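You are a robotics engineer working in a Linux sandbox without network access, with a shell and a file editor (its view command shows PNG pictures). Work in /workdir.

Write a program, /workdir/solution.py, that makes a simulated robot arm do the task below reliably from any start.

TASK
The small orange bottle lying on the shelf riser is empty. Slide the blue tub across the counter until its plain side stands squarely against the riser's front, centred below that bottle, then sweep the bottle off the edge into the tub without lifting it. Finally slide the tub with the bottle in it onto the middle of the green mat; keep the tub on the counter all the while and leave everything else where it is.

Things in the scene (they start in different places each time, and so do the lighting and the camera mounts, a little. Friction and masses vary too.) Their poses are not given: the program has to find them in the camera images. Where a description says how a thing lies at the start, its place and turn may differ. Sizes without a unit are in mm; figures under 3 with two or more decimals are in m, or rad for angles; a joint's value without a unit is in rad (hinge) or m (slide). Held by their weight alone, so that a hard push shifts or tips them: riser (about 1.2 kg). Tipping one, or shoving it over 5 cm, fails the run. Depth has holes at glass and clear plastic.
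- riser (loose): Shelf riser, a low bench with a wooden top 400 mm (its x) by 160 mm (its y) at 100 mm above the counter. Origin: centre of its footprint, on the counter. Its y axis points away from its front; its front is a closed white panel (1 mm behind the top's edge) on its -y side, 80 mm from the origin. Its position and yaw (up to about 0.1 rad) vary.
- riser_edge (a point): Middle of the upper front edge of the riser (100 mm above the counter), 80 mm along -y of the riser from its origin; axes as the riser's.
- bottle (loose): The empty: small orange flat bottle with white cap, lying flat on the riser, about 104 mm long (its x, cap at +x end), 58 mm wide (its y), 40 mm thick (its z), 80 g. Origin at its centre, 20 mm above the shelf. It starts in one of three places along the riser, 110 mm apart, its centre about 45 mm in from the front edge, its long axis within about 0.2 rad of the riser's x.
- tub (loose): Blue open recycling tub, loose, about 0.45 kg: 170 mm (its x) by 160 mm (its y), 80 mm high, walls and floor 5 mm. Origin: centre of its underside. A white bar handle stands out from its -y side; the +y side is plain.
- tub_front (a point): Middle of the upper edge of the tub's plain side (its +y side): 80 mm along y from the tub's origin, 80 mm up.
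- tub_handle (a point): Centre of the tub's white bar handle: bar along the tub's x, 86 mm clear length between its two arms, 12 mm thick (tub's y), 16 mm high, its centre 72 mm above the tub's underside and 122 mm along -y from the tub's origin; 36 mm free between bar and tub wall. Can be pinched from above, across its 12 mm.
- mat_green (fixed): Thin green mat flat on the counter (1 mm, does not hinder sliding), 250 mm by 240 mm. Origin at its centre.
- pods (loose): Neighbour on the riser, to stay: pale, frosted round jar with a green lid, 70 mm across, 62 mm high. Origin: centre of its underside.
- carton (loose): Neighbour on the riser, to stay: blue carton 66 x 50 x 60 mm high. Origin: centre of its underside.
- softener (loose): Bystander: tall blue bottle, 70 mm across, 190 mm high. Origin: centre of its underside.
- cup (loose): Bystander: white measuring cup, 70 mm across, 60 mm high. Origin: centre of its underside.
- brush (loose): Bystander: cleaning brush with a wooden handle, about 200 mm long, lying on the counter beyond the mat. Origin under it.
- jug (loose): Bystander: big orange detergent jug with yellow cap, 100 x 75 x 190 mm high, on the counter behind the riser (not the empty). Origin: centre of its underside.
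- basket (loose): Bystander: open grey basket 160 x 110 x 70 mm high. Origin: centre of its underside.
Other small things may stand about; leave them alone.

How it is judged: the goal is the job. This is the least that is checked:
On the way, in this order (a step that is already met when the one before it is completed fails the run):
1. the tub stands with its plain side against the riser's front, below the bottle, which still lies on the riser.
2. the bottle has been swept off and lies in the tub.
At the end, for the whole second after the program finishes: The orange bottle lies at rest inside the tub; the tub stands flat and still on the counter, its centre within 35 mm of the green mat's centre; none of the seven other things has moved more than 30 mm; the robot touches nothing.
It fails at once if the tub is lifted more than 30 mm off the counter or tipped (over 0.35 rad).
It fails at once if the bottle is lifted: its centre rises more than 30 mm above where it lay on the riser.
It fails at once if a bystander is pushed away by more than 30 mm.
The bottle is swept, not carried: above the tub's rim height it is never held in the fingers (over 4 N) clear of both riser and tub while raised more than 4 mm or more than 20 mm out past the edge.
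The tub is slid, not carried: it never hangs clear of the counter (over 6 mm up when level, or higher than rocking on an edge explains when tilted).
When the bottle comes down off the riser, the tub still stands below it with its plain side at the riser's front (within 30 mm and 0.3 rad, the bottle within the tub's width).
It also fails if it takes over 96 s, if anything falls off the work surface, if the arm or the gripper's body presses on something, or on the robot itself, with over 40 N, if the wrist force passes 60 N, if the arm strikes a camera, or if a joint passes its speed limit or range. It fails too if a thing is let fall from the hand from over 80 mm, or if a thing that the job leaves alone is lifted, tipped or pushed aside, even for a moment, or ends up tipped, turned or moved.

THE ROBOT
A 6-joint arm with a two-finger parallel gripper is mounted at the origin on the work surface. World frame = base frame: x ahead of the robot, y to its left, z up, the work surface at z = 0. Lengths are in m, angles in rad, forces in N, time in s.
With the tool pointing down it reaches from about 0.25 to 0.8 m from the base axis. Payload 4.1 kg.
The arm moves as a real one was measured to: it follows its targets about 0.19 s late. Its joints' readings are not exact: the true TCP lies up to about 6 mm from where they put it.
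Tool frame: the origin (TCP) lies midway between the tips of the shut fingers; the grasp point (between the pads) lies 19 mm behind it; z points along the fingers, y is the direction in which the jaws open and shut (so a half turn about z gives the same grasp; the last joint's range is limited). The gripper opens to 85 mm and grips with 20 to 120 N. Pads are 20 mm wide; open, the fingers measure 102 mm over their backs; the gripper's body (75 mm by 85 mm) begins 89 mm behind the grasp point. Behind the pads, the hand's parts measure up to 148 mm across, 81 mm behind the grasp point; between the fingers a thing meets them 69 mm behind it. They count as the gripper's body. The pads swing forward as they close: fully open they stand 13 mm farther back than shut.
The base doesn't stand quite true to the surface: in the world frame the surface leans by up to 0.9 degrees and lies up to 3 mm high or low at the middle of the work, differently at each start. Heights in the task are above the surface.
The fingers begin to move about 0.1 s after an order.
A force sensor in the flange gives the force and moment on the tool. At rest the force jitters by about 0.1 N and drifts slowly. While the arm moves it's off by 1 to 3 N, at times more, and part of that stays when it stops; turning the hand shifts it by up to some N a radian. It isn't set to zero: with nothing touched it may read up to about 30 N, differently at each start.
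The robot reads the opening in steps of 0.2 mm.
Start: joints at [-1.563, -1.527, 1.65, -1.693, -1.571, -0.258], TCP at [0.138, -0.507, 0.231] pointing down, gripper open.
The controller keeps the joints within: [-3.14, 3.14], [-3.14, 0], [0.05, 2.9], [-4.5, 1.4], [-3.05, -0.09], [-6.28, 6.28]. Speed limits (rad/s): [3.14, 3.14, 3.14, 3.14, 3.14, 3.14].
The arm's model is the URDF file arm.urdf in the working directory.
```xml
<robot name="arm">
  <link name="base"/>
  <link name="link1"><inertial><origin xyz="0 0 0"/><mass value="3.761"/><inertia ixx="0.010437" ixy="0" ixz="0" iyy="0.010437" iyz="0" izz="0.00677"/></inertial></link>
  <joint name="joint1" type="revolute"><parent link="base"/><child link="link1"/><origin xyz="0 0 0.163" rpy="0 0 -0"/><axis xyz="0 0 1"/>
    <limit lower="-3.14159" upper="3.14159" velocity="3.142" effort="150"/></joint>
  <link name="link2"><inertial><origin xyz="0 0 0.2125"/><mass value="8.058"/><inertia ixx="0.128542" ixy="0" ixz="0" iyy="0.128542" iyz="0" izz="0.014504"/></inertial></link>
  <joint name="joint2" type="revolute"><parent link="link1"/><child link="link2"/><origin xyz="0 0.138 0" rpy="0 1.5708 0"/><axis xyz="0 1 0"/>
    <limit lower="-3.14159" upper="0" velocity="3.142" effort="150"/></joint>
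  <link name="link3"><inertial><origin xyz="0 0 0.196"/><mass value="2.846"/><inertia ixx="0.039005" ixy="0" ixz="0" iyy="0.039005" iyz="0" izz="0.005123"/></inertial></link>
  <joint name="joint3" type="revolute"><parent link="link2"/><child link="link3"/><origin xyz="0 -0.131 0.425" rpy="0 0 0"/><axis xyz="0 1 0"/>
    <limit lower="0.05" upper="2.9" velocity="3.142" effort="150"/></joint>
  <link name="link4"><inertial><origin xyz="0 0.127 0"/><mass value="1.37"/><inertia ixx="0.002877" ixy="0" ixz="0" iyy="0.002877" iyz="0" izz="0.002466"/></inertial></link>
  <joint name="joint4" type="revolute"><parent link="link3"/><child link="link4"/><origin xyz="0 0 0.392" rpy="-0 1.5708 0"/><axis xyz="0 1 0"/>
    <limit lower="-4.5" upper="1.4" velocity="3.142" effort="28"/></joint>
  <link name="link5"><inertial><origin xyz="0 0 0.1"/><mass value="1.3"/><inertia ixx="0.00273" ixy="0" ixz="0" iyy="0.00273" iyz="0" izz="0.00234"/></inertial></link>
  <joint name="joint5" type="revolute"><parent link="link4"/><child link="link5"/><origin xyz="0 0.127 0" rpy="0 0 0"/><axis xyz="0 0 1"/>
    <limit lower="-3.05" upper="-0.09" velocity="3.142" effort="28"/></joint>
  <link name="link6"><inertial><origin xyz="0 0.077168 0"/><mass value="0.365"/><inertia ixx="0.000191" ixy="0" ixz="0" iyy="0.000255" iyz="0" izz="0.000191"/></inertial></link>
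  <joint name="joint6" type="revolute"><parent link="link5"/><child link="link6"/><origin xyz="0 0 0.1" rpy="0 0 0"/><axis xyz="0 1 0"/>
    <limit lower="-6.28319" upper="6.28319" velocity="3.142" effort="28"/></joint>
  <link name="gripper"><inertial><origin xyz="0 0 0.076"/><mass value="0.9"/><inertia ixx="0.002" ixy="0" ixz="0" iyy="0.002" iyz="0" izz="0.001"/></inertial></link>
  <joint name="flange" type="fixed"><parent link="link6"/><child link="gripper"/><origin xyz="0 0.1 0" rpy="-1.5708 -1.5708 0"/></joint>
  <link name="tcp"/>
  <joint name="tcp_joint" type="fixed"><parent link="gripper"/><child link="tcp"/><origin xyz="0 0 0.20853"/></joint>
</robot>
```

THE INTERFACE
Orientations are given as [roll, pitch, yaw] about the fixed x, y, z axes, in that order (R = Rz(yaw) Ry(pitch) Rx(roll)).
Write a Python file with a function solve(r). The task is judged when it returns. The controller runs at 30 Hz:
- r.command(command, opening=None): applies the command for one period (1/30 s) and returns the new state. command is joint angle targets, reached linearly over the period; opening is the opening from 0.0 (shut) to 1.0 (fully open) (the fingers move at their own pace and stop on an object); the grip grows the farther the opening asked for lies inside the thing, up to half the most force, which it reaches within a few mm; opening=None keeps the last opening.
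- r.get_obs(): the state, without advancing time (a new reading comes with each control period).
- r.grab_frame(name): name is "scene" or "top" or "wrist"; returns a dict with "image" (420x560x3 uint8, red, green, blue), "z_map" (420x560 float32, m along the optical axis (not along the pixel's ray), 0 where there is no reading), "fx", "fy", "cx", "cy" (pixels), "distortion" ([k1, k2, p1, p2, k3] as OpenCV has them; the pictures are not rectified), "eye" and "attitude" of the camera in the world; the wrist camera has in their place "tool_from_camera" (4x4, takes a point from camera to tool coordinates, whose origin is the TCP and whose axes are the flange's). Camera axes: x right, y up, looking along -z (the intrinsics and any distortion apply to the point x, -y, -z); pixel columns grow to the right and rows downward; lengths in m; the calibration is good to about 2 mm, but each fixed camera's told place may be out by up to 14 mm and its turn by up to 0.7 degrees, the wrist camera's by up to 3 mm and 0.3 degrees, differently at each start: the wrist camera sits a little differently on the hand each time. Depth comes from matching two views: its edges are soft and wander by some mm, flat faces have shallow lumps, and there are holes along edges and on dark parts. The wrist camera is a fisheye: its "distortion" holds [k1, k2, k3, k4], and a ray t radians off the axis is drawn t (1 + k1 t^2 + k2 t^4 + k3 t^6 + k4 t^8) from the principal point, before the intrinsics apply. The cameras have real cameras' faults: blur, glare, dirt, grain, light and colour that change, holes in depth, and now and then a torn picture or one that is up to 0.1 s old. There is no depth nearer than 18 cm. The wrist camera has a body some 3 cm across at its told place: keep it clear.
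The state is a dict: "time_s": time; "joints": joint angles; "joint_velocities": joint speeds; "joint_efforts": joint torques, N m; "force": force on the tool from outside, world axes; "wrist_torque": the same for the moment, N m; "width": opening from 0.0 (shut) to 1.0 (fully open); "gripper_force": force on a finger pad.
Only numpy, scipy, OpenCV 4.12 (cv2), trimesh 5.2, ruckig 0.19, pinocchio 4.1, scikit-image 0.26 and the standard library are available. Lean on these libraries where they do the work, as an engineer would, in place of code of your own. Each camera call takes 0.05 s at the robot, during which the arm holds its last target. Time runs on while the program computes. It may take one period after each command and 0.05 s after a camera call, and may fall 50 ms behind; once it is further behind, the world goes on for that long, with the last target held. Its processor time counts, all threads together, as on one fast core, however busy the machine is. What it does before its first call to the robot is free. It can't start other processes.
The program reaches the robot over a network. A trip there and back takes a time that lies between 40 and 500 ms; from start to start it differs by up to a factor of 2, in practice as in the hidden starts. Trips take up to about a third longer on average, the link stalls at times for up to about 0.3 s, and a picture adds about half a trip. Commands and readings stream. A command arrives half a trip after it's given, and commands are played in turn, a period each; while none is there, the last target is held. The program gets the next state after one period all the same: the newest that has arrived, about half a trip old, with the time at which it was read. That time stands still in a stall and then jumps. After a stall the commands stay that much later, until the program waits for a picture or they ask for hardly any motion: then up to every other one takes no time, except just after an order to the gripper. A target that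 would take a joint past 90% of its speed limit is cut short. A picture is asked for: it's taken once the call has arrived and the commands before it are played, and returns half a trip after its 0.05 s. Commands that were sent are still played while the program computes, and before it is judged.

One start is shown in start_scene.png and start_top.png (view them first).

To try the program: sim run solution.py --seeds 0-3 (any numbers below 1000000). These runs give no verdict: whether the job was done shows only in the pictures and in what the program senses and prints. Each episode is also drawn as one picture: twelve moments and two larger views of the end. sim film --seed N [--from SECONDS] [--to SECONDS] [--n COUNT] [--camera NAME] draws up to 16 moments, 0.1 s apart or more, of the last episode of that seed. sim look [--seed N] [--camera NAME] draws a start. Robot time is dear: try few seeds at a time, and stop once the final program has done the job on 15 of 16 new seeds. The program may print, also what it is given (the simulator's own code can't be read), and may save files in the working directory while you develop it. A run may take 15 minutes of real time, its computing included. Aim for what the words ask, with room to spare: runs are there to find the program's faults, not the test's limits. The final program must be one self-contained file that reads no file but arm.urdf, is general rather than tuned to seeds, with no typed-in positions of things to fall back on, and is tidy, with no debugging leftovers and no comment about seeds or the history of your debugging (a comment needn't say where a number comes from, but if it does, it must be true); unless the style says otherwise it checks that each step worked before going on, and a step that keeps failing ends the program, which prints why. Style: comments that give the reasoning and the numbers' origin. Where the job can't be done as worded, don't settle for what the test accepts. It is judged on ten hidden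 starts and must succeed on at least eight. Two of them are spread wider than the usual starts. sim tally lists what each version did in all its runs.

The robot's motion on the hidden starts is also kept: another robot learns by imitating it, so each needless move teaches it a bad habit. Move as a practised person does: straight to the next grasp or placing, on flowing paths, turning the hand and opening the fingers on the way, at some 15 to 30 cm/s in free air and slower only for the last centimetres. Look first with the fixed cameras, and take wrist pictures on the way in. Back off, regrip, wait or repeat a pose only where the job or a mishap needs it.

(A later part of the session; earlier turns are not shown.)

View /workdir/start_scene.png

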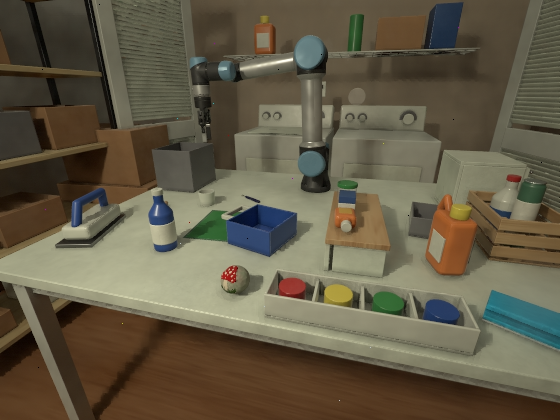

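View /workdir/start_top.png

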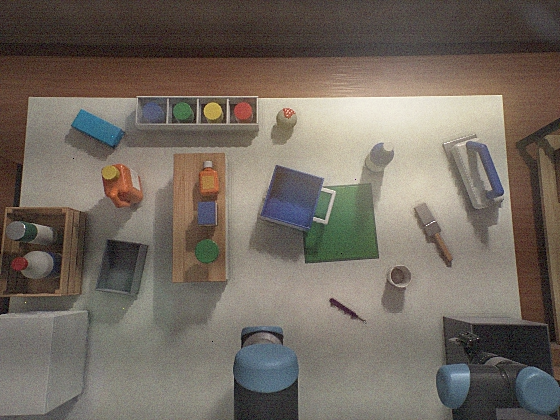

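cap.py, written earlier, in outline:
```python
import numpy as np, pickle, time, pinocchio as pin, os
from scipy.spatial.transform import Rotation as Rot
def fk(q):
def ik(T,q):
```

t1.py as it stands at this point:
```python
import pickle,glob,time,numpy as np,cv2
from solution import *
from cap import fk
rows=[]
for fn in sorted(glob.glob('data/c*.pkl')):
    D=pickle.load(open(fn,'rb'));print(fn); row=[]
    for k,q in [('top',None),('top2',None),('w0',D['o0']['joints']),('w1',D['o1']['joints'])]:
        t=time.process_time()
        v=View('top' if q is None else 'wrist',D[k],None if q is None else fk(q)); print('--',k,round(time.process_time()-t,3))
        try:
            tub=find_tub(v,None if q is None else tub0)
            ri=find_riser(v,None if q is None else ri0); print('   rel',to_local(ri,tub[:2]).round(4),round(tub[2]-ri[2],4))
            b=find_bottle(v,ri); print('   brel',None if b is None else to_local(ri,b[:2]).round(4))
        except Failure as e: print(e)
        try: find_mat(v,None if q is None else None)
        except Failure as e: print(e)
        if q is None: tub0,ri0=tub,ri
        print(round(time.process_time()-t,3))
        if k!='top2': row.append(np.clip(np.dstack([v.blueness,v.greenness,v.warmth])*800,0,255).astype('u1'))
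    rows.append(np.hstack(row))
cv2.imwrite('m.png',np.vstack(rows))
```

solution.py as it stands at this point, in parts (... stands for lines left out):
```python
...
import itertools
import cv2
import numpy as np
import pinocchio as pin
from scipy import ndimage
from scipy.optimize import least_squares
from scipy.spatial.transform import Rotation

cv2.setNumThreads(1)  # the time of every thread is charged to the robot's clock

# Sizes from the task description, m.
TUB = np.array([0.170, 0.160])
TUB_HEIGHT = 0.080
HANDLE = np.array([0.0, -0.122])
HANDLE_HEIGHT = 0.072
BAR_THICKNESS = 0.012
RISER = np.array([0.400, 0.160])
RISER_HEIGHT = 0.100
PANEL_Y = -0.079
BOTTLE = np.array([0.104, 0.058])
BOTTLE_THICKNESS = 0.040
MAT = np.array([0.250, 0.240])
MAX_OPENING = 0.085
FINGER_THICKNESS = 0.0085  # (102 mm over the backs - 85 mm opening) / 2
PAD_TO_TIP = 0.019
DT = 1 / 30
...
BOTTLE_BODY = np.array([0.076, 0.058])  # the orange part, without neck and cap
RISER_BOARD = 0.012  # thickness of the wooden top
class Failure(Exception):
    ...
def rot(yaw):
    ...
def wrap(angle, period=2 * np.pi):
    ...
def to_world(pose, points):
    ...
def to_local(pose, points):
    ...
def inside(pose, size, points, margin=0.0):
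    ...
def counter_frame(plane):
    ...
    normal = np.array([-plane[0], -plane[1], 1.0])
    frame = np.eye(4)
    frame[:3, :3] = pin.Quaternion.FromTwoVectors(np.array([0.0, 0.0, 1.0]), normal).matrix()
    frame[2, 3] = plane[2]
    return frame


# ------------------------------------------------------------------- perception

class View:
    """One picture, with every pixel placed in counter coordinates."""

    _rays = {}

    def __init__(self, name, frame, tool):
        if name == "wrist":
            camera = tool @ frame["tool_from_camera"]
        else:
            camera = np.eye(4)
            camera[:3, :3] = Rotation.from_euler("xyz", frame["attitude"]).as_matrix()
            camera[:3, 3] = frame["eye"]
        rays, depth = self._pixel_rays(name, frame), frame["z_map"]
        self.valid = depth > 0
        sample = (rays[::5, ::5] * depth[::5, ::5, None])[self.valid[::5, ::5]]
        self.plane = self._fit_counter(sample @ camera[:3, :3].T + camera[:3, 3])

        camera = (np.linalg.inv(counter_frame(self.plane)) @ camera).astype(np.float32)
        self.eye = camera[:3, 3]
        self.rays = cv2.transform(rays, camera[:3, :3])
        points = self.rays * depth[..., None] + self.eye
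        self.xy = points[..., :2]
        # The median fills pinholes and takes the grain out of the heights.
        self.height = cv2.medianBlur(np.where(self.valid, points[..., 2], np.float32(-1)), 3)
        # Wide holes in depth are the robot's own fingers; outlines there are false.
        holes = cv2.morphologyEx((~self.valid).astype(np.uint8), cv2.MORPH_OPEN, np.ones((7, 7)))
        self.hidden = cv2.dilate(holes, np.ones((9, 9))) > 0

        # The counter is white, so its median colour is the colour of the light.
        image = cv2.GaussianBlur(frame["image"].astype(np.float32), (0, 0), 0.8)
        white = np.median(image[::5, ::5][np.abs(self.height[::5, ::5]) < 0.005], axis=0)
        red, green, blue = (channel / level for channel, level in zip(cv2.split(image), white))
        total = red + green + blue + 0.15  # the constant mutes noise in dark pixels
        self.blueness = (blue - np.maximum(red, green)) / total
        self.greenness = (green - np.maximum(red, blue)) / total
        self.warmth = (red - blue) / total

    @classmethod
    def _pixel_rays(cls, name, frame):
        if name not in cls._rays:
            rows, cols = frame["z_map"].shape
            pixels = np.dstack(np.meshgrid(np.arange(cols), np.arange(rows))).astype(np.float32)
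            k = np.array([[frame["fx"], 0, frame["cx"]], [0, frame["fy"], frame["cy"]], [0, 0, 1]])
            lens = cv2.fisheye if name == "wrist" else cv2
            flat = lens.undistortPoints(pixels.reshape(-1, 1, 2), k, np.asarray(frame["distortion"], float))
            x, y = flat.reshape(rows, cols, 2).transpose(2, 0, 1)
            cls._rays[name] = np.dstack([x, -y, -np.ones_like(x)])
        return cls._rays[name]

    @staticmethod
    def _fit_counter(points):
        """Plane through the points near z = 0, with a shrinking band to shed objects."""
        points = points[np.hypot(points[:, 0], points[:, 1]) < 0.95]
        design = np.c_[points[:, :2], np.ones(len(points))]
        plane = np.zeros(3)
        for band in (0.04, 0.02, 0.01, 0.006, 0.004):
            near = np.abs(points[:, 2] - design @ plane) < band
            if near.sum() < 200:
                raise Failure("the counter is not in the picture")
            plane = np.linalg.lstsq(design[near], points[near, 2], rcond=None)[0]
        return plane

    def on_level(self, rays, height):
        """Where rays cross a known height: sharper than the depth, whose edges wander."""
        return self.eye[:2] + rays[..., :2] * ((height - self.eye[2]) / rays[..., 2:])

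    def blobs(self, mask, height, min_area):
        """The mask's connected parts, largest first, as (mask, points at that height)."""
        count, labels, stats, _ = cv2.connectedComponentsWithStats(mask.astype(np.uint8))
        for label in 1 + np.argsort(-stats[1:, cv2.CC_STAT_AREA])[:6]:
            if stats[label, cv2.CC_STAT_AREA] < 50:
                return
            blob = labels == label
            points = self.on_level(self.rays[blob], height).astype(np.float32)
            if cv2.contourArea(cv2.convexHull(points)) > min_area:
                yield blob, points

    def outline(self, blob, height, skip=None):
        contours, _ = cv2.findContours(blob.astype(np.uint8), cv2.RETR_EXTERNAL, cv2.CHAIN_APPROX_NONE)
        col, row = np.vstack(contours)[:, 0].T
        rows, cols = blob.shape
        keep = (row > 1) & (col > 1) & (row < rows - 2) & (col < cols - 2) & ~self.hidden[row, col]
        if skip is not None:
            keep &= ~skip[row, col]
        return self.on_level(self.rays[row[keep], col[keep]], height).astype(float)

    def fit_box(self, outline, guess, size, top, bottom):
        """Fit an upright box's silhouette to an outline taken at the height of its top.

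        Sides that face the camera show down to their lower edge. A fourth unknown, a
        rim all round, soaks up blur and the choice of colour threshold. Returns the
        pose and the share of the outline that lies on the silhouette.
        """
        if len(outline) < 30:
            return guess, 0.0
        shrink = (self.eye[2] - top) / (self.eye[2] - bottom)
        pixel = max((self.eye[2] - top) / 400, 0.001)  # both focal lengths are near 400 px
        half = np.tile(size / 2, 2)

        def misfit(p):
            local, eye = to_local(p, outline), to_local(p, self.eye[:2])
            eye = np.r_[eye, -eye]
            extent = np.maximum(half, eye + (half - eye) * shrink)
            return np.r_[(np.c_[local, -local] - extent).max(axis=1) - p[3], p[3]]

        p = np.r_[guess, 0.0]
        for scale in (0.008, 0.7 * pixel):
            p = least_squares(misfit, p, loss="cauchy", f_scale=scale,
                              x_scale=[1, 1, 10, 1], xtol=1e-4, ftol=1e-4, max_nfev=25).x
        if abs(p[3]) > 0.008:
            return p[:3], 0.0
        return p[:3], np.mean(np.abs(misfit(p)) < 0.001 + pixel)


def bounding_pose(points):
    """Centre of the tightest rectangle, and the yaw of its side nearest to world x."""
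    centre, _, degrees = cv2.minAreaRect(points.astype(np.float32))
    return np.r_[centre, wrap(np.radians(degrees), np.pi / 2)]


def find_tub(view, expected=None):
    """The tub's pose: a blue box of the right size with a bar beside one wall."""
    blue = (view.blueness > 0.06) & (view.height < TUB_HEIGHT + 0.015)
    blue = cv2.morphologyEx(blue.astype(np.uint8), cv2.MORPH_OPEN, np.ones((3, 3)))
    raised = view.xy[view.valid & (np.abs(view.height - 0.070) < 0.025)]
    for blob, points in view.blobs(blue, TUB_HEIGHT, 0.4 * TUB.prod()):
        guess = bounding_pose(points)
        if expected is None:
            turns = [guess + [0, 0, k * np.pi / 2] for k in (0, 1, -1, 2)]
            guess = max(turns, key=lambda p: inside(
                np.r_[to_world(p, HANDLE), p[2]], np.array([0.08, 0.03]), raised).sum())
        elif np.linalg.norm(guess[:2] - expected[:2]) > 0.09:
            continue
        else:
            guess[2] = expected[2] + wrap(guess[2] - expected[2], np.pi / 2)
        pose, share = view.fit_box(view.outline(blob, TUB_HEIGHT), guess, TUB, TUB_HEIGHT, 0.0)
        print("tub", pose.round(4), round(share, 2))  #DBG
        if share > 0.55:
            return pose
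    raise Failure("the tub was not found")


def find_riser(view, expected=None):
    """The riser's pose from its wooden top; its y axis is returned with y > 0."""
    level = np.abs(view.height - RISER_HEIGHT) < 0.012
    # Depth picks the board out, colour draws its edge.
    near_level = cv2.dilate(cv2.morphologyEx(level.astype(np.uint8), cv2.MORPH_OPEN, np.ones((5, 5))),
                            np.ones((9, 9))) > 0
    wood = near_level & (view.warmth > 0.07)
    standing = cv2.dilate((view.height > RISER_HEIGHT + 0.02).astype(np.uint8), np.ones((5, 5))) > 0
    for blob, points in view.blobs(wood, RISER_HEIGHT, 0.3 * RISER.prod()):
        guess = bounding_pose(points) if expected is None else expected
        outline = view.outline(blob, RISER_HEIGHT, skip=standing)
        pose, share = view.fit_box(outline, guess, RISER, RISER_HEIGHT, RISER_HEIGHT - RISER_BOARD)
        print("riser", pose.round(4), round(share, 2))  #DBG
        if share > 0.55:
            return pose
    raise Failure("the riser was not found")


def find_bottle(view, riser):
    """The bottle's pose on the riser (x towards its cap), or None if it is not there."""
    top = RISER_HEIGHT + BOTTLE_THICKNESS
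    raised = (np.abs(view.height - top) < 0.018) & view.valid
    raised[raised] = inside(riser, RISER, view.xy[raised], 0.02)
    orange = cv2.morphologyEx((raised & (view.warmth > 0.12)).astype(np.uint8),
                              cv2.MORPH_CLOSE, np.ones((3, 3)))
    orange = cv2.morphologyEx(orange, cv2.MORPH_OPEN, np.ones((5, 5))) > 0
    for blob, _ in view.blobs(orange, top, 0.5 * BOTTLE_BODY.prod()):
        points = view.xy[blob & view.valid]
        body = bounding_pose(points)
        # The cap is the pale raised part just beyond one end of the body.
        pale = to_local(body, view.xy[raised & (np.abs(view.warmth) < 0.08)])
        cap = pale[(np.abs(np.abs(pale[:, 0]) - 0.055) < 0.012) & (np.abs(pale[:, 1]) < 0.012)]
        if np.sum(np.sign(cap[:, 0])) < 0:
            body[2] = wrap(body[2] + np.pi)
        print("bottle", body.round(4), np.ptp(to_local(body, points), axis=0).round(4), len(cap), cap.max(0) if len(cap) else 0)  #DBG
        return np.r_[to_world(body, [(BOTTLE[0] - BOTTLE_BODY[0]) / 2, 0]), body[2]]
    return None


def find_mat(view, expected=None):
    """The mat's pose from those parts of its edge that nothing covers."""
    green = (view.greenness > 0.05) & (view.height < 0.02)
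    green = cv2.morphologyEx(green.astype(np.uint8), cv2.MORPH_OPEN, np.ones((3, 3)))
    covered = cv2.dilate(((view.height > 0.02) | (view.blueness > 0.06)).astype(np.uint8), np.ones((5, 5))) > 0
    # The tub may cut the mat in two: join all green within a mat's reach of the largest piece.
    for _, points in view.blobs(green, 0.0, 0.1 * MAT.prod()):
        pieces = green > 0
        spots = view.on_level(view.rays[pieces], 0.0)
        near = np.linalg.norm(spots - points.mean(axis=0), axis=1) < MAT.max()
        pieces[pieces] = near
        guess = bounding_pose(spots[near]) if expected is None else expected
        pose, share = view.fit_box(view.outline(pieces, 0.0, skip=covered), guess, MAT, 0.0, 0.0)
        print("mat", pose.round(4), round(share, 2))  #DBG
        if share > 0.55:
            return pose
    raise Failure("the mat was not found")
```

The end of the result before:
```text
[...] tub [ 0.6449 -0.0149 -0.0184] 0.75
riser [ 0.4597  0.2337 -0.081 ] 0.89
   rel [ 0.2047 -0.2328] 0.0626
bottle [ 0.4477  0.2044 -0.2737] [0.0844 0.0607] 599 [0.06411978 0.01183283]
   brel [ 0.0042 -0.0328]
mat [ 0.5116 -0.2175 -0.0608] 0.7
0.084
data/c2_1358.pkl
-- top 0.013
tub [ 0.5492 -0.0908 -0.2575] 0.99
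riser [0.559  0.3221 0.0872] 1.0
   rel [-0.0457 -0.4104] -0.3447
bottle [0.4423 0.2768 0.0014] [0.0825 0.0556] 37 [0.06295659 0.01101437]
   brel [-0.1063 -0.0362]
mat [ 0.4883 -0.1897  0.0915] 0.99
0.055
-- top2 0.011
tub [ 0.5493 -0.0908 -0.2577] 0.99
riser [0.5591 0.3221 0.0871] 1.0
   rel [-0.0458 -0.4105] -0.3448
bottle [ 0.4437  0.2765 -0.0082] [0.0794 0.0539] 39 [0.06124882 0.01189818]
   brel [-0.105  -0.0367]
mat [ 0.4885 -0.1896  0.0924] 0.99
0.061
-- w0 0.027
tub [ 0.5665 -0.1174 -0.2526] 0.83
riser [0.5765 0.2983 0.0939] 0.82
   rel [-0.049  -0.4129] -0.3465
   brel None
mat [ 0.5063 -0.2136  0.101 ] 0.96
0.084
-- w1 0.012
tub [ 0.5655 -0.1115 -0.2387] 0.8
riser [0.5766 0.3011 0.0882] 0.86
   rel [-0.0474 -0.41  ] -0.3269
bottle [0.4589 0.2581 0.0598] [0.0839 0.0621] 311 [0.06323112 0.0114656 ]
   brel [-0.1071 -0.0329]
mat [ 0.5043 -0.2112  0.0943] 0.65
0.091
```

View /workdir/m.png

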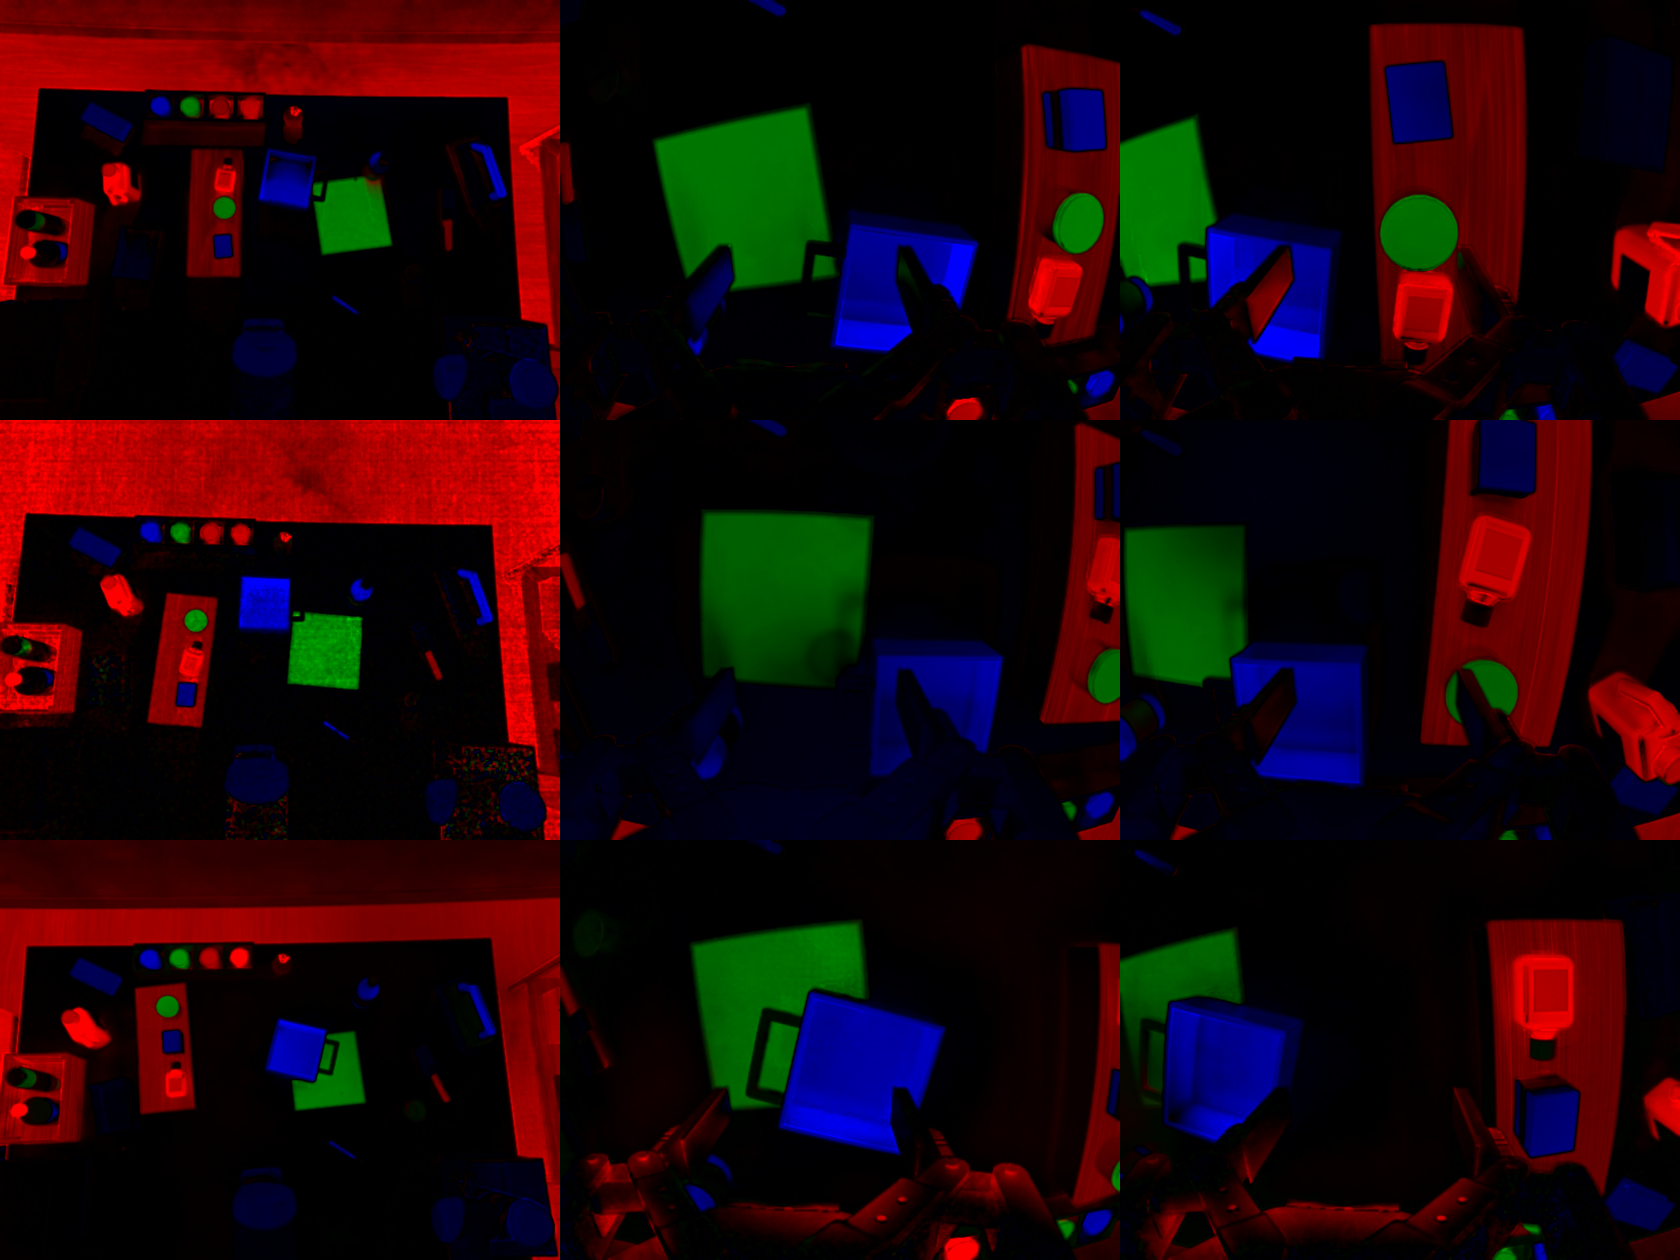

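```bash
cd /workdir; python - <<'E'
s=open('solution.py').read()
a=s.index("# ------------------------------------------------------------------- perception")
s=s[:a]+'''# ------------------------------------------------------------------- perception

class View:
    """One picture, with every pixel placed in counter coordinates."""

    _rays = {}

    def __init__(self, name, frame, tool):
        self.fisheye = name == "wrist"
        self.matrix = np.array([[frame["fx"], 0, frame["cx"]], [0, frame["fy"], frame["cy"]], [0, 0, 1]])
        self.distortion = np.asarray(frame["distortion"], float)
        if self.fisheye:
            camera = tool @ frame["tool_from_camera"]
        else:
            camera = np.eye(4)
            camera[:3, :3] = Rotation.from_euler("xyz", frame["attitude"]).as_matrix()
            camera[:3, 3] = frame["eye"]
        depth = frame["z_map"]
        if name not in self._rays:
            self._rays[name] = self._pixel_rays(*depth.shape)
        rays = self._rays[name]
        self.valid = depth > 0
        sample = (rays[::5, ::5] * depth[::5, ::5, None])[self.valid[::5, ::5]]
        self.plane = self._fit_counter(sample @ camera[:3, :3].T + camera[:3, 3])

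        camera = (np.linalg.inv(counter_frame(self.plane)) @ camera).astype(np.float32)
        self.eye, self.axes = camera[:3, 3], camera[:3, :3]
        self.rays = cv2.transform(rays, self.axes)
        points = self.rays * depth[..., None] + self.eye
        self.xy = points[..., :2]
        # The median fills pinholes and takes the grain out of the heights.
        self.height = cv2.medianBlur(np.where(self.valid, points[..., 2], np.float32(-1)), 3)
        # Wide holes in depth are mostly the robot's own fingers; edges there are false.
        self.hidden = grow(clean(~self.valid, 7), 7)

        # The counter is white, so its median colour is the colour of the light.
        image = cv2.GaussianBlur(frame["image"].astype(np.float32), (0, 0), 0.8)
        self.colour = image / np.median(image[::5, ::5][np.abs(self.height[::5, ::5]) < 0.005], axis=0)
        red, green, blue = cv2.split(self.colour)
        total = red + green + blue + 0.15  # the constant mutes noise in dark pixels
        self.blueness = (blue - np.maximum(red, green)) / total
        self.greenness = (green - np.maximum(red, blue)) / total
        self.warmth = (red - blue) / total

    def _pixel_rays(self, rows, cols):
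        """Each pixel's ray at unit depth; the lens is smooth, so every 7th pixel will do."""
        grid = np.dstack(np.meshgrid(np.arange(-4, cols + 7, 7), np.arange(-4, rows + 7, 7))).astype(np.float32)
        lens = cv2.fisheye if self.fisheye else cv2
        flat = lens.undistortPoints(grid.reshape(-1, 1, 2), self.matrix, self.distortion).reshape(grid.shape)
        x, y = cv2.split(cv2.resize(flat, None, fx=7, fy=7)[7:7 + rows, 7:7 + cols])
        return np.dstack([x, -y, -np.ones_like(x)])

    @staticmethod
    def _fit_counter(points):
        """Plane through the points near z = 0, with a shrinking band to shed objects."""
        points = points[np.hypot(points[:, 0], points[:, 1]) < 0.95]
        design = np.c_[points[:, :2], np.ones(len(points))]
        plane = np.zeros(3)
        for band in (0.04, 0.02, 0.01, 0.006, 0.004):
            near = np.abs(points[:, 2] - design @ plane) < band
            if near.sum() < 200:
                raise Failure("the counter is not in the picture")
            plane = np.linalg.lstsq(design[near], points[near, 2], rcond=None)[0]
        return plane

    def on_level(self, mask, height):
        """Where the masked pixels' rays cross a known height."""
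        rays = self.rays[mask]
        return self.eye[:2] + rays[:, :2] * ((height - self.eye[2]) / rays[:, 2:])

    def project(self, xy, height):
        """Pixel (column, row) of points at one height."""
        points = np.insert(xy.reshape(-1, 2), 2, height, axis=1)
        points = ((points - self.eye) @ self.axes * [1, -1, -1])[:, None]
        lens = cv2.fisheye if self.fisheye else cv2
        pixels = lens.projectPoints(points, np.zeros(3), np.zeros(3), self.matrix, self.distortion)[0]
        return pixels.reshape(xy.shape).astype(np.float32)

    def blobs(self, mask, height, min_area):
        """The mask's connected parts, largest first, as (mask, points at that height)."""
        _, labels, stats, _ = cv2.connectedComponentsWithStats(mask.astype(np.uint8))
        for label in 1 + np.argsort(-stats[1:, cv2.CC_STAT_AREA])[:6]:
            blob = labels == label
            points = self.on_level(blob, height)
            if cv2.contourArea(cv2.convexHull(points)) > min_area:
                yield blob, points

    def fit_box(self, guess, size, top, bottom, signal, skip):
        """Snap an upright box's silhouette to the steepest edges in `signal`.

        The silhouette is drawn at the height of the box's top; sides that face the
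        camera show down to their lower edge. Edges are sought across it, first widely,
        then closely, leaving out the pixels in `skip`. Returns the pose and the share
        of the edges found that agree with it.
        """
        shrink = (self.eye[2] - top) / (self.eye[2] - bottom)
        pixel = (self.eye[2] - top) / self.matrix[0, 0]
        normals = np.array([[1, 0], [0, 1], [-1, 0], [0, -1]], float)
        side = np.repeat(np.arange(4), 24)
        along = np.tile(np.linspace(-0.42, 0.42, 24), 4)[:, None] * size * np.roll(normals, 1, axis=0)[side]
        half = np.tile(size / 2, 2)

        def silhouette(pose):
            eye = to_local(pose, self.eye[:2])
            low = normals @ eye + (half - normals @ eye) * shrink
            slid = np.where((low > half)[side, None], eye + (along - eye) * shrink, along)
            return np.maximum(half, low)[side], slid * (normals[side] == 0)

        def misfit(pose, edges, seen):
            return np.sum(to_local(pose, edges) * normals[side[seen]], axis=1) - silhouette(pose)[0][seen]

        pose = np.array(guess, float)
        for reach in (0.020, 0.008, 3 * pixel):
            extent, base = silhouette(pose)
            steps = np.linspace(-reach, reach, 41)
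            probes = to_world(pose, base[:, None] + normals[side, None] * (extent[:, None] + steps)[..., None])
            pixels = self.project(probes, top)
            profiles = cv2.remap(signal, pixels, None, cv2.INTER_CUBIC)
            slope = ndimage.gaussian_filter1d(profiles, 2.0, axis=1, order=1, mode="nearest")
            best = slope.argmin(axis=1)  # the signal is higher on the box than beside it
            blocked = cv2.remap(skip.astype(np.uint8), pixels, None, cv2.INTER_NEAREST, borderValue=1)
            seen = ~blocked[:, 14:27].any(axis=1) & ~blocked[np.arange(len(side)), best].astype(bool)
            if seen.sum() < 20:
                return pose, 0.0
            edges = probes[seen, best[seen]]
            # The weak pull towards the guess settles what the visible edges leave open.
            pose = least_squares(lambda p: np.r_[misfit(p, edges, seen), 0.02 * (p - guess) * [1, 1, 0.1]],
                                 pose, loss="cauchy", f_scale=reach / 6, x_scale=[1, 1, 10],
                                 xtol=1e-4, ftol=1e-4, max_nfev=15).x
        if DBG is not None: DBG.append((self.project(edges, top), misfit(pose, edges, seen), side[seen]))  #DBG
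        return pose, np.mean(np.abs(misfit(pose, edges, seen)) < pixel)

DBG = None  #DBG

def grow(mask, size):
    return cv2.dilate(mask.astype(np.uint8), np.ones((size, size))) > 0


def clean(mask, size):
    return cv2.morphologyEx(mask.astype(np.uint8), cv2.MORPH_OPEN, np.ones((size, size))) > 0


def bounding_pose(points):
    """Centre of the tightest rectangle, and the yaw of its side nearest to world x."""
    centre, _, degrees = cv2.minAreaRect(points.astype(np.float32))
    return np.r_[centre, wrap(np.radians(degrees), np.pi / 2)]


def find_tub(view, expected=None):
    """The tub's pose: a blue box of the right size with a bar beside one wall."""
    blue = clean((view.blueness > 0.04) & (view.height < TUB_HEIGHT + 0.015) & ~view.hidden, 3)
    rim = view.valid & (np.abs(view.height - 0.070) < 0.022)
    # The tub has far less red and green in it than counter, mat or riser.
    signal = view.colour[..., 2] * 0.5 - view.colour[..., 0] - view.colour[..., 1]
    for blob, points in view.blobs(blue, TUB_HEIGHT, 0.4 * TUB.prod()):
        walls = view.xy[grow(blob, 3) & rim & (view.blueness > 0.02)]
        if len(walls) < 50:
            continue
        guess = bounding_pose(walls)
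        if expected is None:
            turns = [guess + [0, 0, k * np.pi / 2] for k in (0, 1, -1, 2)]
            guess = max(turns, key=lambda p: inside(
                np.r_[to_world(p, HANDLE), p[2]], np.array([0.08, 0.03]), view.xy[rim]).sum())
        elif np.linalg.norm(guess[:2] - expected[:2]) > 0.09:
            continue
        else:
            guess[2] = expected[2] + wrap(guess[2] - expected[2], np.pi / 2)
        pose, share = view.fit_box(guess, TUB, TUB_HEIGHT, 0.0, signal, view.hidden)
        print("tub", guess.round(4), pose.round(4), round(share, 2))  #DBG
        if share > 0.55:
            return pose
    raise Failure("the tub was not found")


def find_riser(view, expected=None):
    """The riser's pose from its wooden top; its back is taken to be towards world +y."""
    wood = clean((np.abs(view.height - RISER_HEIGHT) < 0.012) & (view.warmth > 0.05), 3)
    standing = grow(view.height > RISER_HEIGHT + 0.02, 3)
    signal = view.colour[..., 0] - view.colour[..., 2]
    for _, points in view.blobs(wood, RISER_HEIGHT, 0.3 * RISER.prod()):
        guess = bounding_pose(points) if expected is None else expected
        pose, share = view.fit_box(guess, RISER, RISER_HEIGHT, RISER_HEIGHT - RISER_BOARD,
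                                   signal, view.hidden | standing)
        print("riser", pose.round(4), round(share, 2))  #DBG
        if share > 0.55:
            return pose
    raise Failure("the riser was not found")
'''+s[s.index("\n\ndef find_bottle"):s.index("def find_mat")]+'''def find_mat(view, expected=None):
    """The mat's pose from those parts of its edge that nothing covers."""
    green = clean((view.greenness > 0.04) & (np.abs(view.height) < 0.02), 3)
    covered = grow(view.height > 0.02, 3)
    signal = view.colour[..., 1] * 0.5 - view.colour[..., 0] - view.colour[..., 2]
    for _, piece in view.blobs(green, 0.0, 0.1 * MAT.prod()):
        # The tub may cut the mat in two: join all green within a mat's length of this piece.
        spots = view.on_level(green, 0.0)
        spots = spots[np.linalg.norm(spots - piece.mean(axis=0), axis=1) < MAT.max()]
        guess = bounding_pose(spots) if expected is None else expected
        pose, share = view.fit_box(guess, MAT, 0.0, 0.0, signal, view.hidden | covered)
        print("mat", pose.round(4), round(share, 2))  #DBG
        if share > 0.55:
            return pose
    raise Failure("the mat was not found")
'''
open('solution.py','w').write(s)
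E
cat > t1.py <<'E'
import pickle,glob,time,numpy as np,cv2
import solution as S
from solution import *
from cap import fk
rows=[]
for fn in sorted(glob.glob('data/c*.pkl')):
    D=pickle.load(open(fn,'rb'));print(fn); row=[]
    for k,q in [('top',None),('top2',None),('w0',D['o0']['joints']),('w1',D['o1']['joints'])]:
        t=time.process_time(); S.DBG=[]
        v=View('top' if q is None else 'wrist',D[k],None if q is None else fk(q)); print('--',k,round(time.process_time()-t,3))
        try:
            tub=find_tub(v,None if q is None else tub0)
            ri=find_riser(v,None if q is None else ri0+np.r_[tub[:2]-tub0[:2],0]); print('   rel',to_local(ri,tub[:2]).round(4),round(tub[2]-ri[2],4))
            b=find_bottle(v,ri); print('   brel',None if b is None else to_local(ri,b[:2]).round(4))
        except Failure as e: print(e)
        try: m=find_mat(v,None if q is None else m0+np.r_[tub[:2]-tub0[:2],0]); print('   mrel',to_local(m,tub[:2]).round(4))
        except Failure as e: print(e)
        if q is None: tub0,ri0,m0=tub,ri,m
        print(round(time.process_time()-t,3),[[round(1e3*np.median(e[s==i]),1) if (s==i).any() else None for i in range(4)] for p,e,s in S.DBG])
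        im=D[k]['image'][...,::-1].copy()
        for p,e,s in S.DBG:
            for a in p: cv2.circle(im,tuple(np.round(a).astype(int)),1,(0,0,255),-1)
        if k!='top2': row.append(im)
    rows.append(np.hstack(row))
cv2.imwrite('m.png',np.vstack(rows))
E
python t1.py | sed 's/np.float64//g'
```

View /workdir/m.png

```text
data/c0_1357.pkl
-- top 0.201
tub [ 0.6415 -0.0706 -0.1462] [ 0.6339 -0.069  -0.1505] 0.88
riser [0.5221 0.153  0.0163] 0.93
   rel [ 0.1082 -0.2238] -0.1668
bottle [ 0.6208  0.1219 -0.0059] [0.0814 0.0562] 38 [0.06056229 0.00877929]
   brel [ 0.1122 -0.033 ]
mat [ 0.5377 -0.2833  0.1601] 1.0
   mrel [0.1291 0.1962]
0.31 [[(1.0), (-0.5), (1.2), (-1.9)], [(-2.4), (-0.1), (-1.3), (-0.4)], [(-0.9), (-0.5), (-0.5), (-0.4)]]
-- top2 0.027
tub [ 0.6419 -0.0708 -0.1612] [ 0.6339 -0.0689 -0.1497] 0.88
riser [0.5221 0.1529 0.014 ] 0.93
   rel [ 0.1087 -0.2234] -0.1637
bottle [ 0.6213  0.1207 -0.0017] [0.0829 0.0596] 39 [0.05942291 0.01137351]
   brel [ 0.1127 -0.0338]
mat [ 0.5378 -0.2834  0.1589] 1.0
   mrel [0.1288 0.1965]
0.148 [[(0.9), (-0.5), (1.3), (-1.6)], [(-2.4), (-0.2), (-1.0), (-0.4)], [(-0.9), (-0.4), (-0.6), (-0.6)]]
-- w0 0.044
tub [ 0.6541 -0.0535 -0.1509] [ 0.6627 -0.0611 -0.1495] 0.6
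riser [0.5284 0.1636 0.0182] 0.76
   rel [ 0.1302 -0.227 ] -0.1676
bottle [ 0.6282  0.1381 -0.0671] [0.0851 0.0684] 120 [0.06670985 0.01023404]
   brel [ 0.1133 -0.0285]
mat [ 0.5445 -0.2738  0.1624] 1.0
   mrel [0.151  0.1908]
0.177 [[(0.1), (-0.1), (0.0), (-3.1)], [(-2.6), (-1.0), (-0.1), (-0.3)], [(-0.0), (0.0), (-0.0), (0.0)]]
-- w1 0.021
tub [ 0.6356 -0.0614 -0.1475] [ 0.6406 -0.0549 -0.1505] 0.91
riser [0.5285 0.1672 0.0216] 0.9
   rel [ 0.1073 -0.2245] -0.1721
bottle [ 0.6284  0.1376 -0.1336] [0.0852 0.0603] 300 [0.06691938 0.0117547 ]
   brel [ 0.1131 -0.0339]
mat [ 0.5447 -0.2709  0.1602] 0.96
   mrel [0.1292 0.1979]
0.126 [[(2.0), (-0.1), (0.0), (-0.2)], [None, (-0.5), (0.0), (-0.3)], [(-0.1), (0.0), (-0.0), (-0.1)]]
data/c1_1359.pkl
-- top 0.411
tub [ 0.6547 -0.0144 -0.0188] [ 0.6505 -0.0124 -0.0224] 0.83
riser [ 0.4687  0.2332 -0.084 ] 1.0
   rel [ 0.2018 -0.2295] 0.0616
bottle [ 0.4543  0.2025 -0.1858] [0.0831 0.0525] 32 [0.05950831 0.00735265]
   brel [ 0.0021 -0.0333]
mat [ 0.514 -0.217 -0.074] 1.0
   mrel [0.121  0.2142]
0.512 [[(0.9), (-0.6), (3.6), (-0.4)], [(-0.5), (-0.6), (-0.5), (-0.6)], [(0.0), (-0.0), (-0.1), (-0.0)]]
-- top2 0.015
tub [ 0.6565 -0.0141 -0.0229] [ 0.6504 -0.0123 -0.0228] 0.84
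riser [ 0.4685  0.2332 -0.0841] 1.0
   rel [ 0.2019 -0.2294] 0.0613
bottle [ 0.455   0.2016 -0.2877] [0.0825 0.0551] 49 [0.05956906 0.01125371]
   brel [ 0.0029 -0.0355]
mat [ 0.5139 -0.217  -0.074 ] 1.0
   mrel [0.1209 0.2142]
0.113 [[(0.9), (-0.5), (3.3), (-0.5)], [(-0.5), (-0.5), (-0.4), (-0.6)], [(0.0), (-0.0), (-0.1), (0.0)]]
-- w0 0.022
tub [ 0.6569 -0.0078 -0.0244] [ 0.6703 -0.0141 -0.0167] 0.89
riser [ 0.4788  0.2293 -0.0796] 0.63
   rel [ 0.2103 -0.2274] 0.0629
bottle [0.4462 0.1862 0.0984] [0.0816 0.0433] 197 [0.06405515 0.01147623]
   brel [-0.0153 -0.0431]
mat [ 0.5137 -0.2192 -0.0719] 0.72
   mrel [0.1415 0.2158]
0.117 [[None, (-0.1), (-0.0), (-0.1)], [(-0.1), None, (-1.2), (0.0)], [(-3.0), (0.3), (-0.2), (0.3)]]
-- w1 0.015
tub [ 0.6584 -0.0175 -0.0143] [ 0.6444 -0.0228 -0.0769] 0.53
the tub was not found
mat [ 0.5112 -0.2166 -0.069 ] 0.77
   mrel [0.1448 0.2129]
0.084 [[(-1.1), (-0.2), (-0.2), (-0.3)], [(-0.2), (0.1), (-2.6), (0.0)]]
data/c2_1358.pkl
-- top 0.706
tub [ 0.5487 -0.0928 -0.2369] [ 0.5457 -0.0887 -0.2688] 0.76
riser [0.5599 0.3212 0.0868] 1.0
   rel [-0.0497 -0.4071] -0.3556
bottle [0.4423 0.2768 0.0014] [0.0825 0.0556] 37 [0.06295593 0.01101633]
   brel [-0.107  -0.0352]
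mat [ 0.4886 -0.1899  0.0917] 0.8
   mrel [0.0661 0.0956]
0.782 [[(0.4), (-0.5), (-2.8), (-1.4)], [(-1.1), (-0.4), (-1.3), (-0.4)], [(-0.5), (-1.1), (-0.0), (-0.4)]]
-- top2 0.014
tub [ 0.549  -0.0923 -0.2534] [ 0.5455 -0.0886 -0.2694] 0.78
riser [0.5598 0.3212 0.0862] 1.0
   rel [-0.0496 -0.4071] -0.3557
bottle [ 0.4437  0.2765 -0.0082] [0.0794 0.0539] 39 [0.06124877 0.01189828]
   brel [-0.1056 -0.0358]
mat [ 0.4886 -0.1898  0.0933] 0.84
   mrel [0.0661 0.0955]
0.097 [[(0.4), (-0.5), (2.6), (-1.6)], [(-1.3), (-0.5), (-1.0), (-0.4)], [(-0.5), (-0.5), (-0.5), (-0.4)]]
-- w0 0.016
tub [ 0.5728 -0.1124 -0.247 ] [ 0.5642 -0.1137 -0.2533] 0.72
riser [0.5751 0.2975 0.0951] 0.84
   rel [-0.0498 -0.4083] -0.3484
   brel None
mat [ 0.5064 -0.2143  0.096 ] 0.81
   mrel [0.0672 0.0946]
0.084 [[(0.2), (-0.3), (2.6), (-0.4)], [(-0.1), None, (-1.5), (-0.0)], [(0.5), (0.3), (0.1), (0.1)]]
-- w1 0.016
tub [ 0.5731 -0.1146 -0.254 ] [ 0.5625 -0.1068 -0.2544] 0.78
riser [0.5768 0.3012 0.0922] 0.94
   rel [-0.0518 -0.405 ] -0.3466
bottle [0.4589 0.2581 0.0597] [0.0839 0.0621] 311 [0.06323632 0.01146594]
   brel [-0.1074 -0.0325]
mat [ 0.5069 -0.2126  0.0925] 0.59
   mrel [0.0651 0.1002]
0.093 [[(-1.3), (-0.9), (-0.0), (-0.2)], [(0.1), (-0.2), (0.0), (-0.3)], [(1.3), (0.5), (0.1), (1.8)]]
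```

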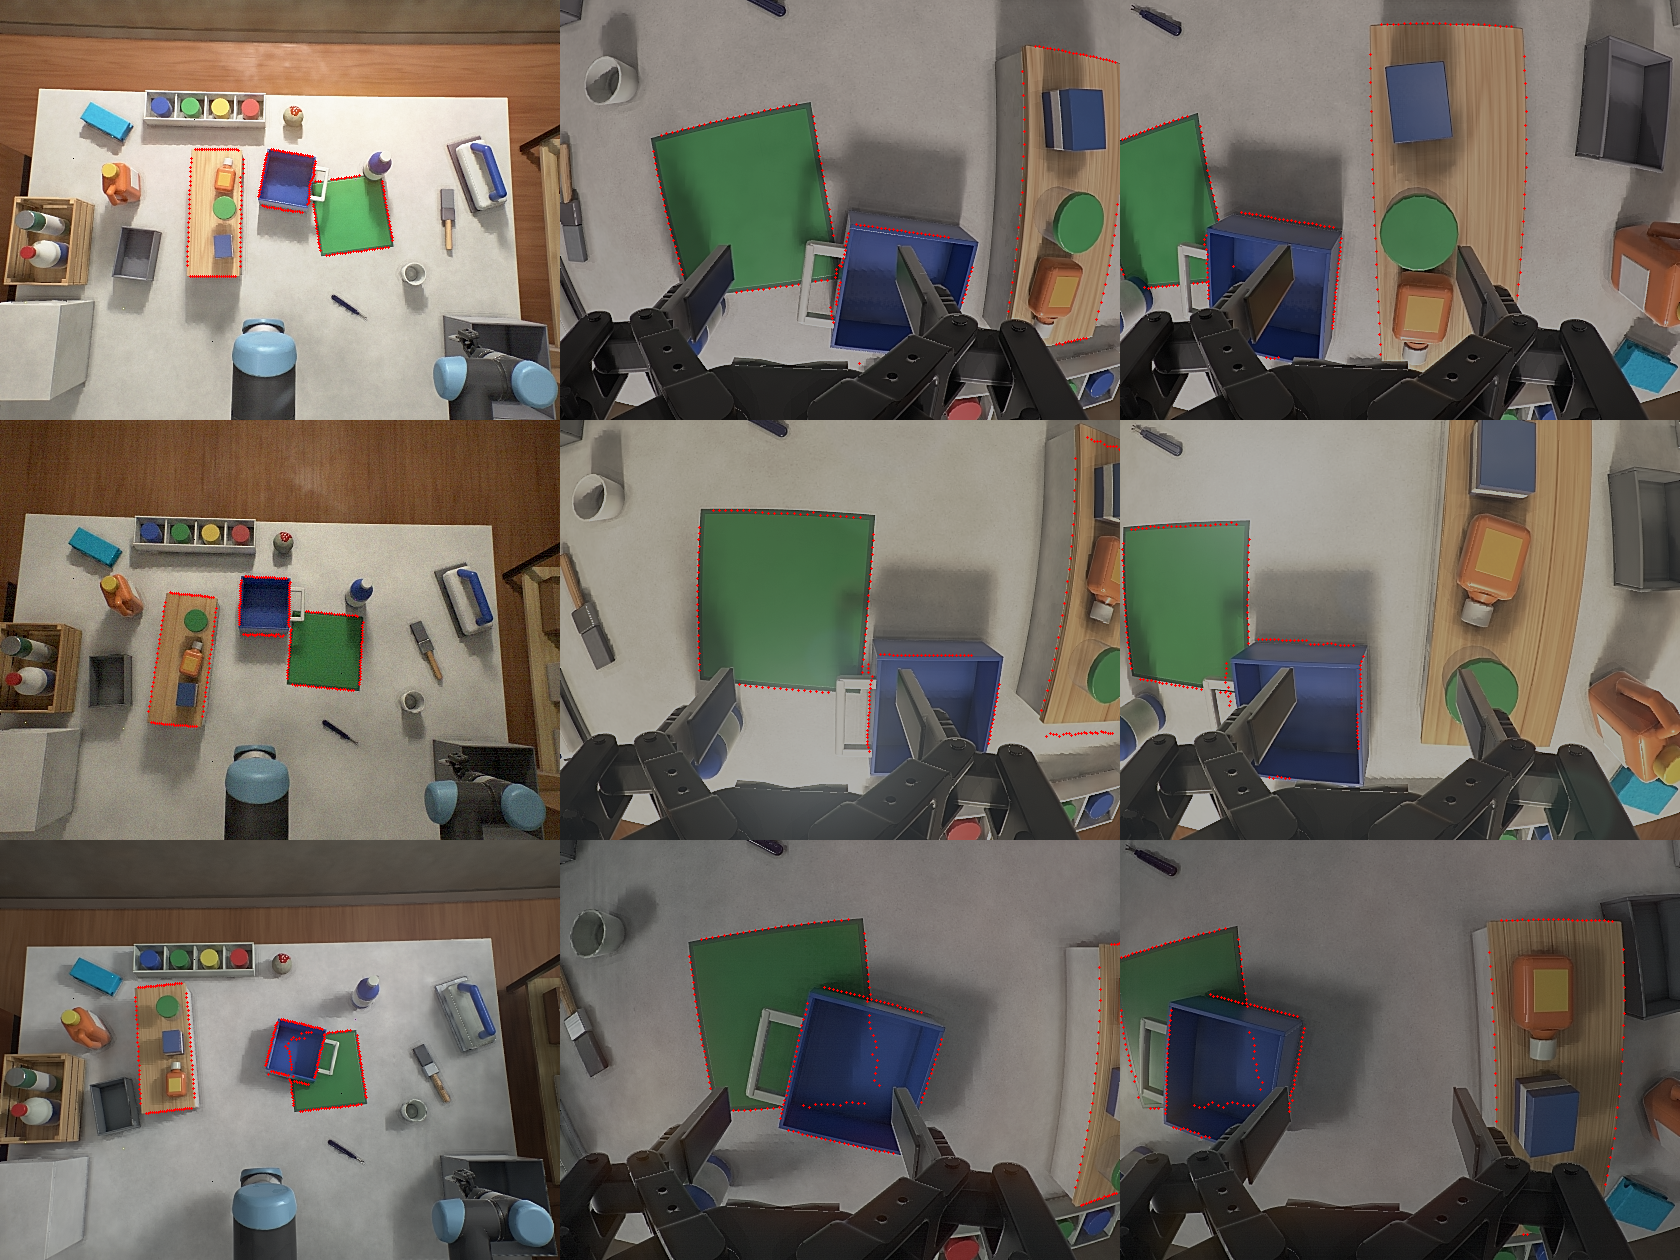

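```bash
cd /workdir; python - <<'E'
s=open('solution.py').read()
s=s.replace("def fit_box(self, guess, size, top, bottom, signal, skip):","def fit_box(self, guess, size, top, bottom, signal, skip, reach):")
s=s.replace("for reach in (0.020, 0.008, 3 * pixel):","for reach in (reach, max(reach / 2.5, 3 * pixel), 3 * pixel):")
s=s.replace("signal, view.hidden | standing)","signal, view.hidden | standing, 0.015)").replace("signal, view.hidden | covered)","signal, view.hidden | covered, 0.020)")
s=s.replace("covered = grow(view.height > 0.02, 3)","covered = grow((view.height > 0.02) | (view.blueness > 0.06), 3)")
s=s.replace("signal = view.colour[..., 2] * 0.5 - view.colour[..., 0] - view.colour[..., 1]","signal = view.colour[..., 2] - view.colour[..., :2].mean(axis=2)")
s=s.replace("""        pose, share = view.fit_box(guess, TUB, TUB_HEIGHT, 0.0, signal, view.hidden)
""","""        walls = walls[::len(walls) // 600 + 1]
        guess = least_squares(lambda p: (np.abs(to_local(p, walls)) - (TUB - TUB_WALL) / 2).max(axis=1),
                              guess, loss="cauchy", f_scale=0.003, x_scale=[1, 1, 10], max_nfev=20).x
        pose, share = view.fit_box(guess, TUB, TUB_HEIGHT, 0.0, signal, view.hidden, 0.006)
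""").replace("TUB_HEIGHT = 0.080","TUB_HEIGHT = 0.080\nTUB_WALL = 0.005").replace("np.abs(view.height - 0.070) < 0.022","np.abs(view.height - 0.078) < 0.016")
open('solution.py','w').write(s)
E
python t1.py | sed 's/np.float64//g' | grep -v -e bottle -e brel
```

```text
data/c0_1357.pkl
-- top 0.036
tub [ 0.6371 -0.0728 -0.1667] [ 0.6384 -0.0694 -0.1551] 0.75
riser [0.5222 0.153  0.0158] 0.93
   rel [ 0.1127 -0.2242] -0.1709
mat [ 0.5378 -0.2833  0.1598] 1.0
   mrel [0.1333 0.1952]
0.137 [[(-0.5), (0.5), (-7.9), (0.5)], [(-2.3), (-0.3), (-0.9), (-0.3)], [(-1.0), (-0.5), (-0.5), (-0.5)]]
-- top2 0.132
tub [ 0.6482 -0.0665  0.1264] [ 0.6509 -0.0708 -0.1403] 0.74
riser [0.5221 0.1529 0.0131] 0.93
   rel [ 0.1259 -0.2253] -0.1534
mat [ 0.5378 -0.2833  0.1597] 1.0
   mrel [0.1455 0.1919]
0.25 [[(-10.0), (0.2), (-0.3), (0.4)], [(-2.4), (-0.1), (-1.3), (-0.3)], [(-0.9), (-0.5), (-0.5), (-0.5)]]
-- w0 0.047
tub [ 0.6421 -0.0588 -0.1426] [ 0.6441 -0.0582 -0.1488] 0.57
riser [0.5284 0.1635 0.0181] 0.79
   rel [ 0.1117 -0.2238] -0.1669
mat [ 0.5445 -0.2738  0.1622] 1.0
   mrel [0.1331 0.1966]
0.153 [[(-1.5), (-0.5), (-0.2), (-2.7)], [(-2.5), (-0.9), (-0.0), (-0.3)], [(-0.2), (0.0), (-0.0), (0.0)]]
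-- w1 0.016
tub [ 0.642  -0.0537 -0.1495] [ 0.644  -0.0573 -0.1519] 0.72
riser [0.5285 0.1673 0.0225] 0.88
   rel [ 0.1104 -0.2271] -0.1744
mat [ 0.5447 -0.271   0.1605] 1.0
   mrel [0.1322 0.1951]
0.12 [[(-1.2), (-0.2), (-0.0), (-2.2)], [None, (-0.6), (0.1), (-0.3)], [(-0.2), (-0.1), (-0.0), (0.0)]]
data/c1_1359.pkl
-- top 0.055
tub [ 0.6511 -0.0162 -0.0229] [ 0.6544 -0.0125 -0.0243] 0.82
riser [ 0.4687  0.2333 -0.0841] 1.0
   rel [ 0.2057 -0.2293] 0.0598
mat [ 0.514  -0.217  -0.0738] 1.0
   mrel [0.1249 0.2143]
0.153 [[(-0.4), (1.1), (-7.9), (1.0)], [(-0.5), (-0.5), (-0.5), (-0.8)], [(-0.0), (-0.0), (-0.0), (-0.0)]]
-- top2 0.018
tub [ 0.6518 -0.0155 -0.0317] [ 0.6548 -0.0124 -0.0237] 0.83
riser [ 0.4686  0.2332 -0.0836] 1.0
   rel [ 0.2061 -0.2292] 0.0599
mat [ 0.514 -0.217 -0.074] 1.0
   mrel [0.1253 0.2145]
0.116 [[(-0.1), (1.0), (-7.5), (1.2)], [(-0.6), (-0.6), (-0.4), (-0.3)], [(-0.1), (0.0), (-0.4), (-0.0)]]
-- w0 0.074
tub [ 0.6457 -0.0148 -0.0205] [ 0.6476 -0.0145 -0.0191] 0.67
riser [ 0.4606  0.2308 -0.0793] 0.8
   rel [ 0.2059 -0.2296] 0.0602
mat [ 0.5088 -0.2188 -0.0702] 1.0
   mrel [0.1242 0.2136]
0.17 [[None, (-0.1), (0.0), (-2.7)], [(-0.1), None, (-1.9), (0.0)], [(0.2), (0.2), (0.0), (0.2)]]
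-- w1 0.02
tub [ 0.6454 -0.0099 -0.0185] [ 0.6471 -0.0113 -0.0225] 0.85
riser [ 0.4602  0.2336 -0.08  ] 0.96
   rel [ 0.2059 -0.2292] 0.0575
mat [ 0.5085 -0.2164 -0.0707] 1.0
   mrel [0.1238 0.2144]
0.117 [[(-0.9), (-0.4), (-0.2), (-0.4)], [(0.1), (-0.4), None, (-0.4)], [(0.0), (0.1), (0.0), (0.1)]]
data/c2_1358.pkl
-- top 0.417
tub [ 0.5724 -0.0914 -1.2865] [ 0.5732 -0.0887 -1.2241] 0.31
the tub was not found
mat [ 0.4887 -0.1898  0.0927] 1.0
   mrel [0.1743 0.1631]
0.502 [[(-0.3), (-0.3), (0.5), (-0.5)], [(-0.5), (-0.5), (-0.3), (-0.1)]]
-- top2 0.018
tub [ 0.5448 -0.0951 -0.23  ] [ 0.5472 -0.0914 -0.2588] 0.75
riser [0.5599 0.3212 0.0864] 1.0
   rel [-0.0483 -0.4099] -0.3453
mat [ 0.4886 -0.1898  0.0929] 1.0
   mrel [0.0675 0.0926]
0.12 [[(-0.7), (0.4), (-7.6), (0.6)], [(-1.4), (-0.4), (-0.9), (-0.4)], [(-0.5), (-0.5), (-0.0), (-0.0)]]
-- w0 0.02
tub [ 0.5629 -0.1147 -0.2495] [ 0.5645 -0.1147 -0.2554] 0.72
riser [0.5753 0.2976 0.0926] 0.86
   rel [-0.0489 -0.4094] -0.348
mat [ 0.5064 -0.2143  0.0963] 1.0
   mrel [0.0674 0.0936]
0.115 [[(-0.1), (-0.1), (-4.3), (-0.0)], [(-0.2), None, (-1.2), (0.0)], [(0.3), (0.2), (0.1), (0.2)]]
-- w1 0.017
tub [ 0.5636 -0.1101 -0.2508] [ 0.5653 -0.1122 -0.2506] 0.95
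riser [0.5767 0.3013 0.0922] 0.94
   rel [-0.0494 -0.4107] -0.3428
mat [ 0.5069 -0.2119  0.0963] 0.76
   mrel [0.0677 0.0936]
0.115 [[(-0.3), (0.0), (-0.0), (-0.0)], [(0.1), (-0.1), (0.1), (-0.2)], [(0.9), (0.1), (0.0), (1.6)]]
```

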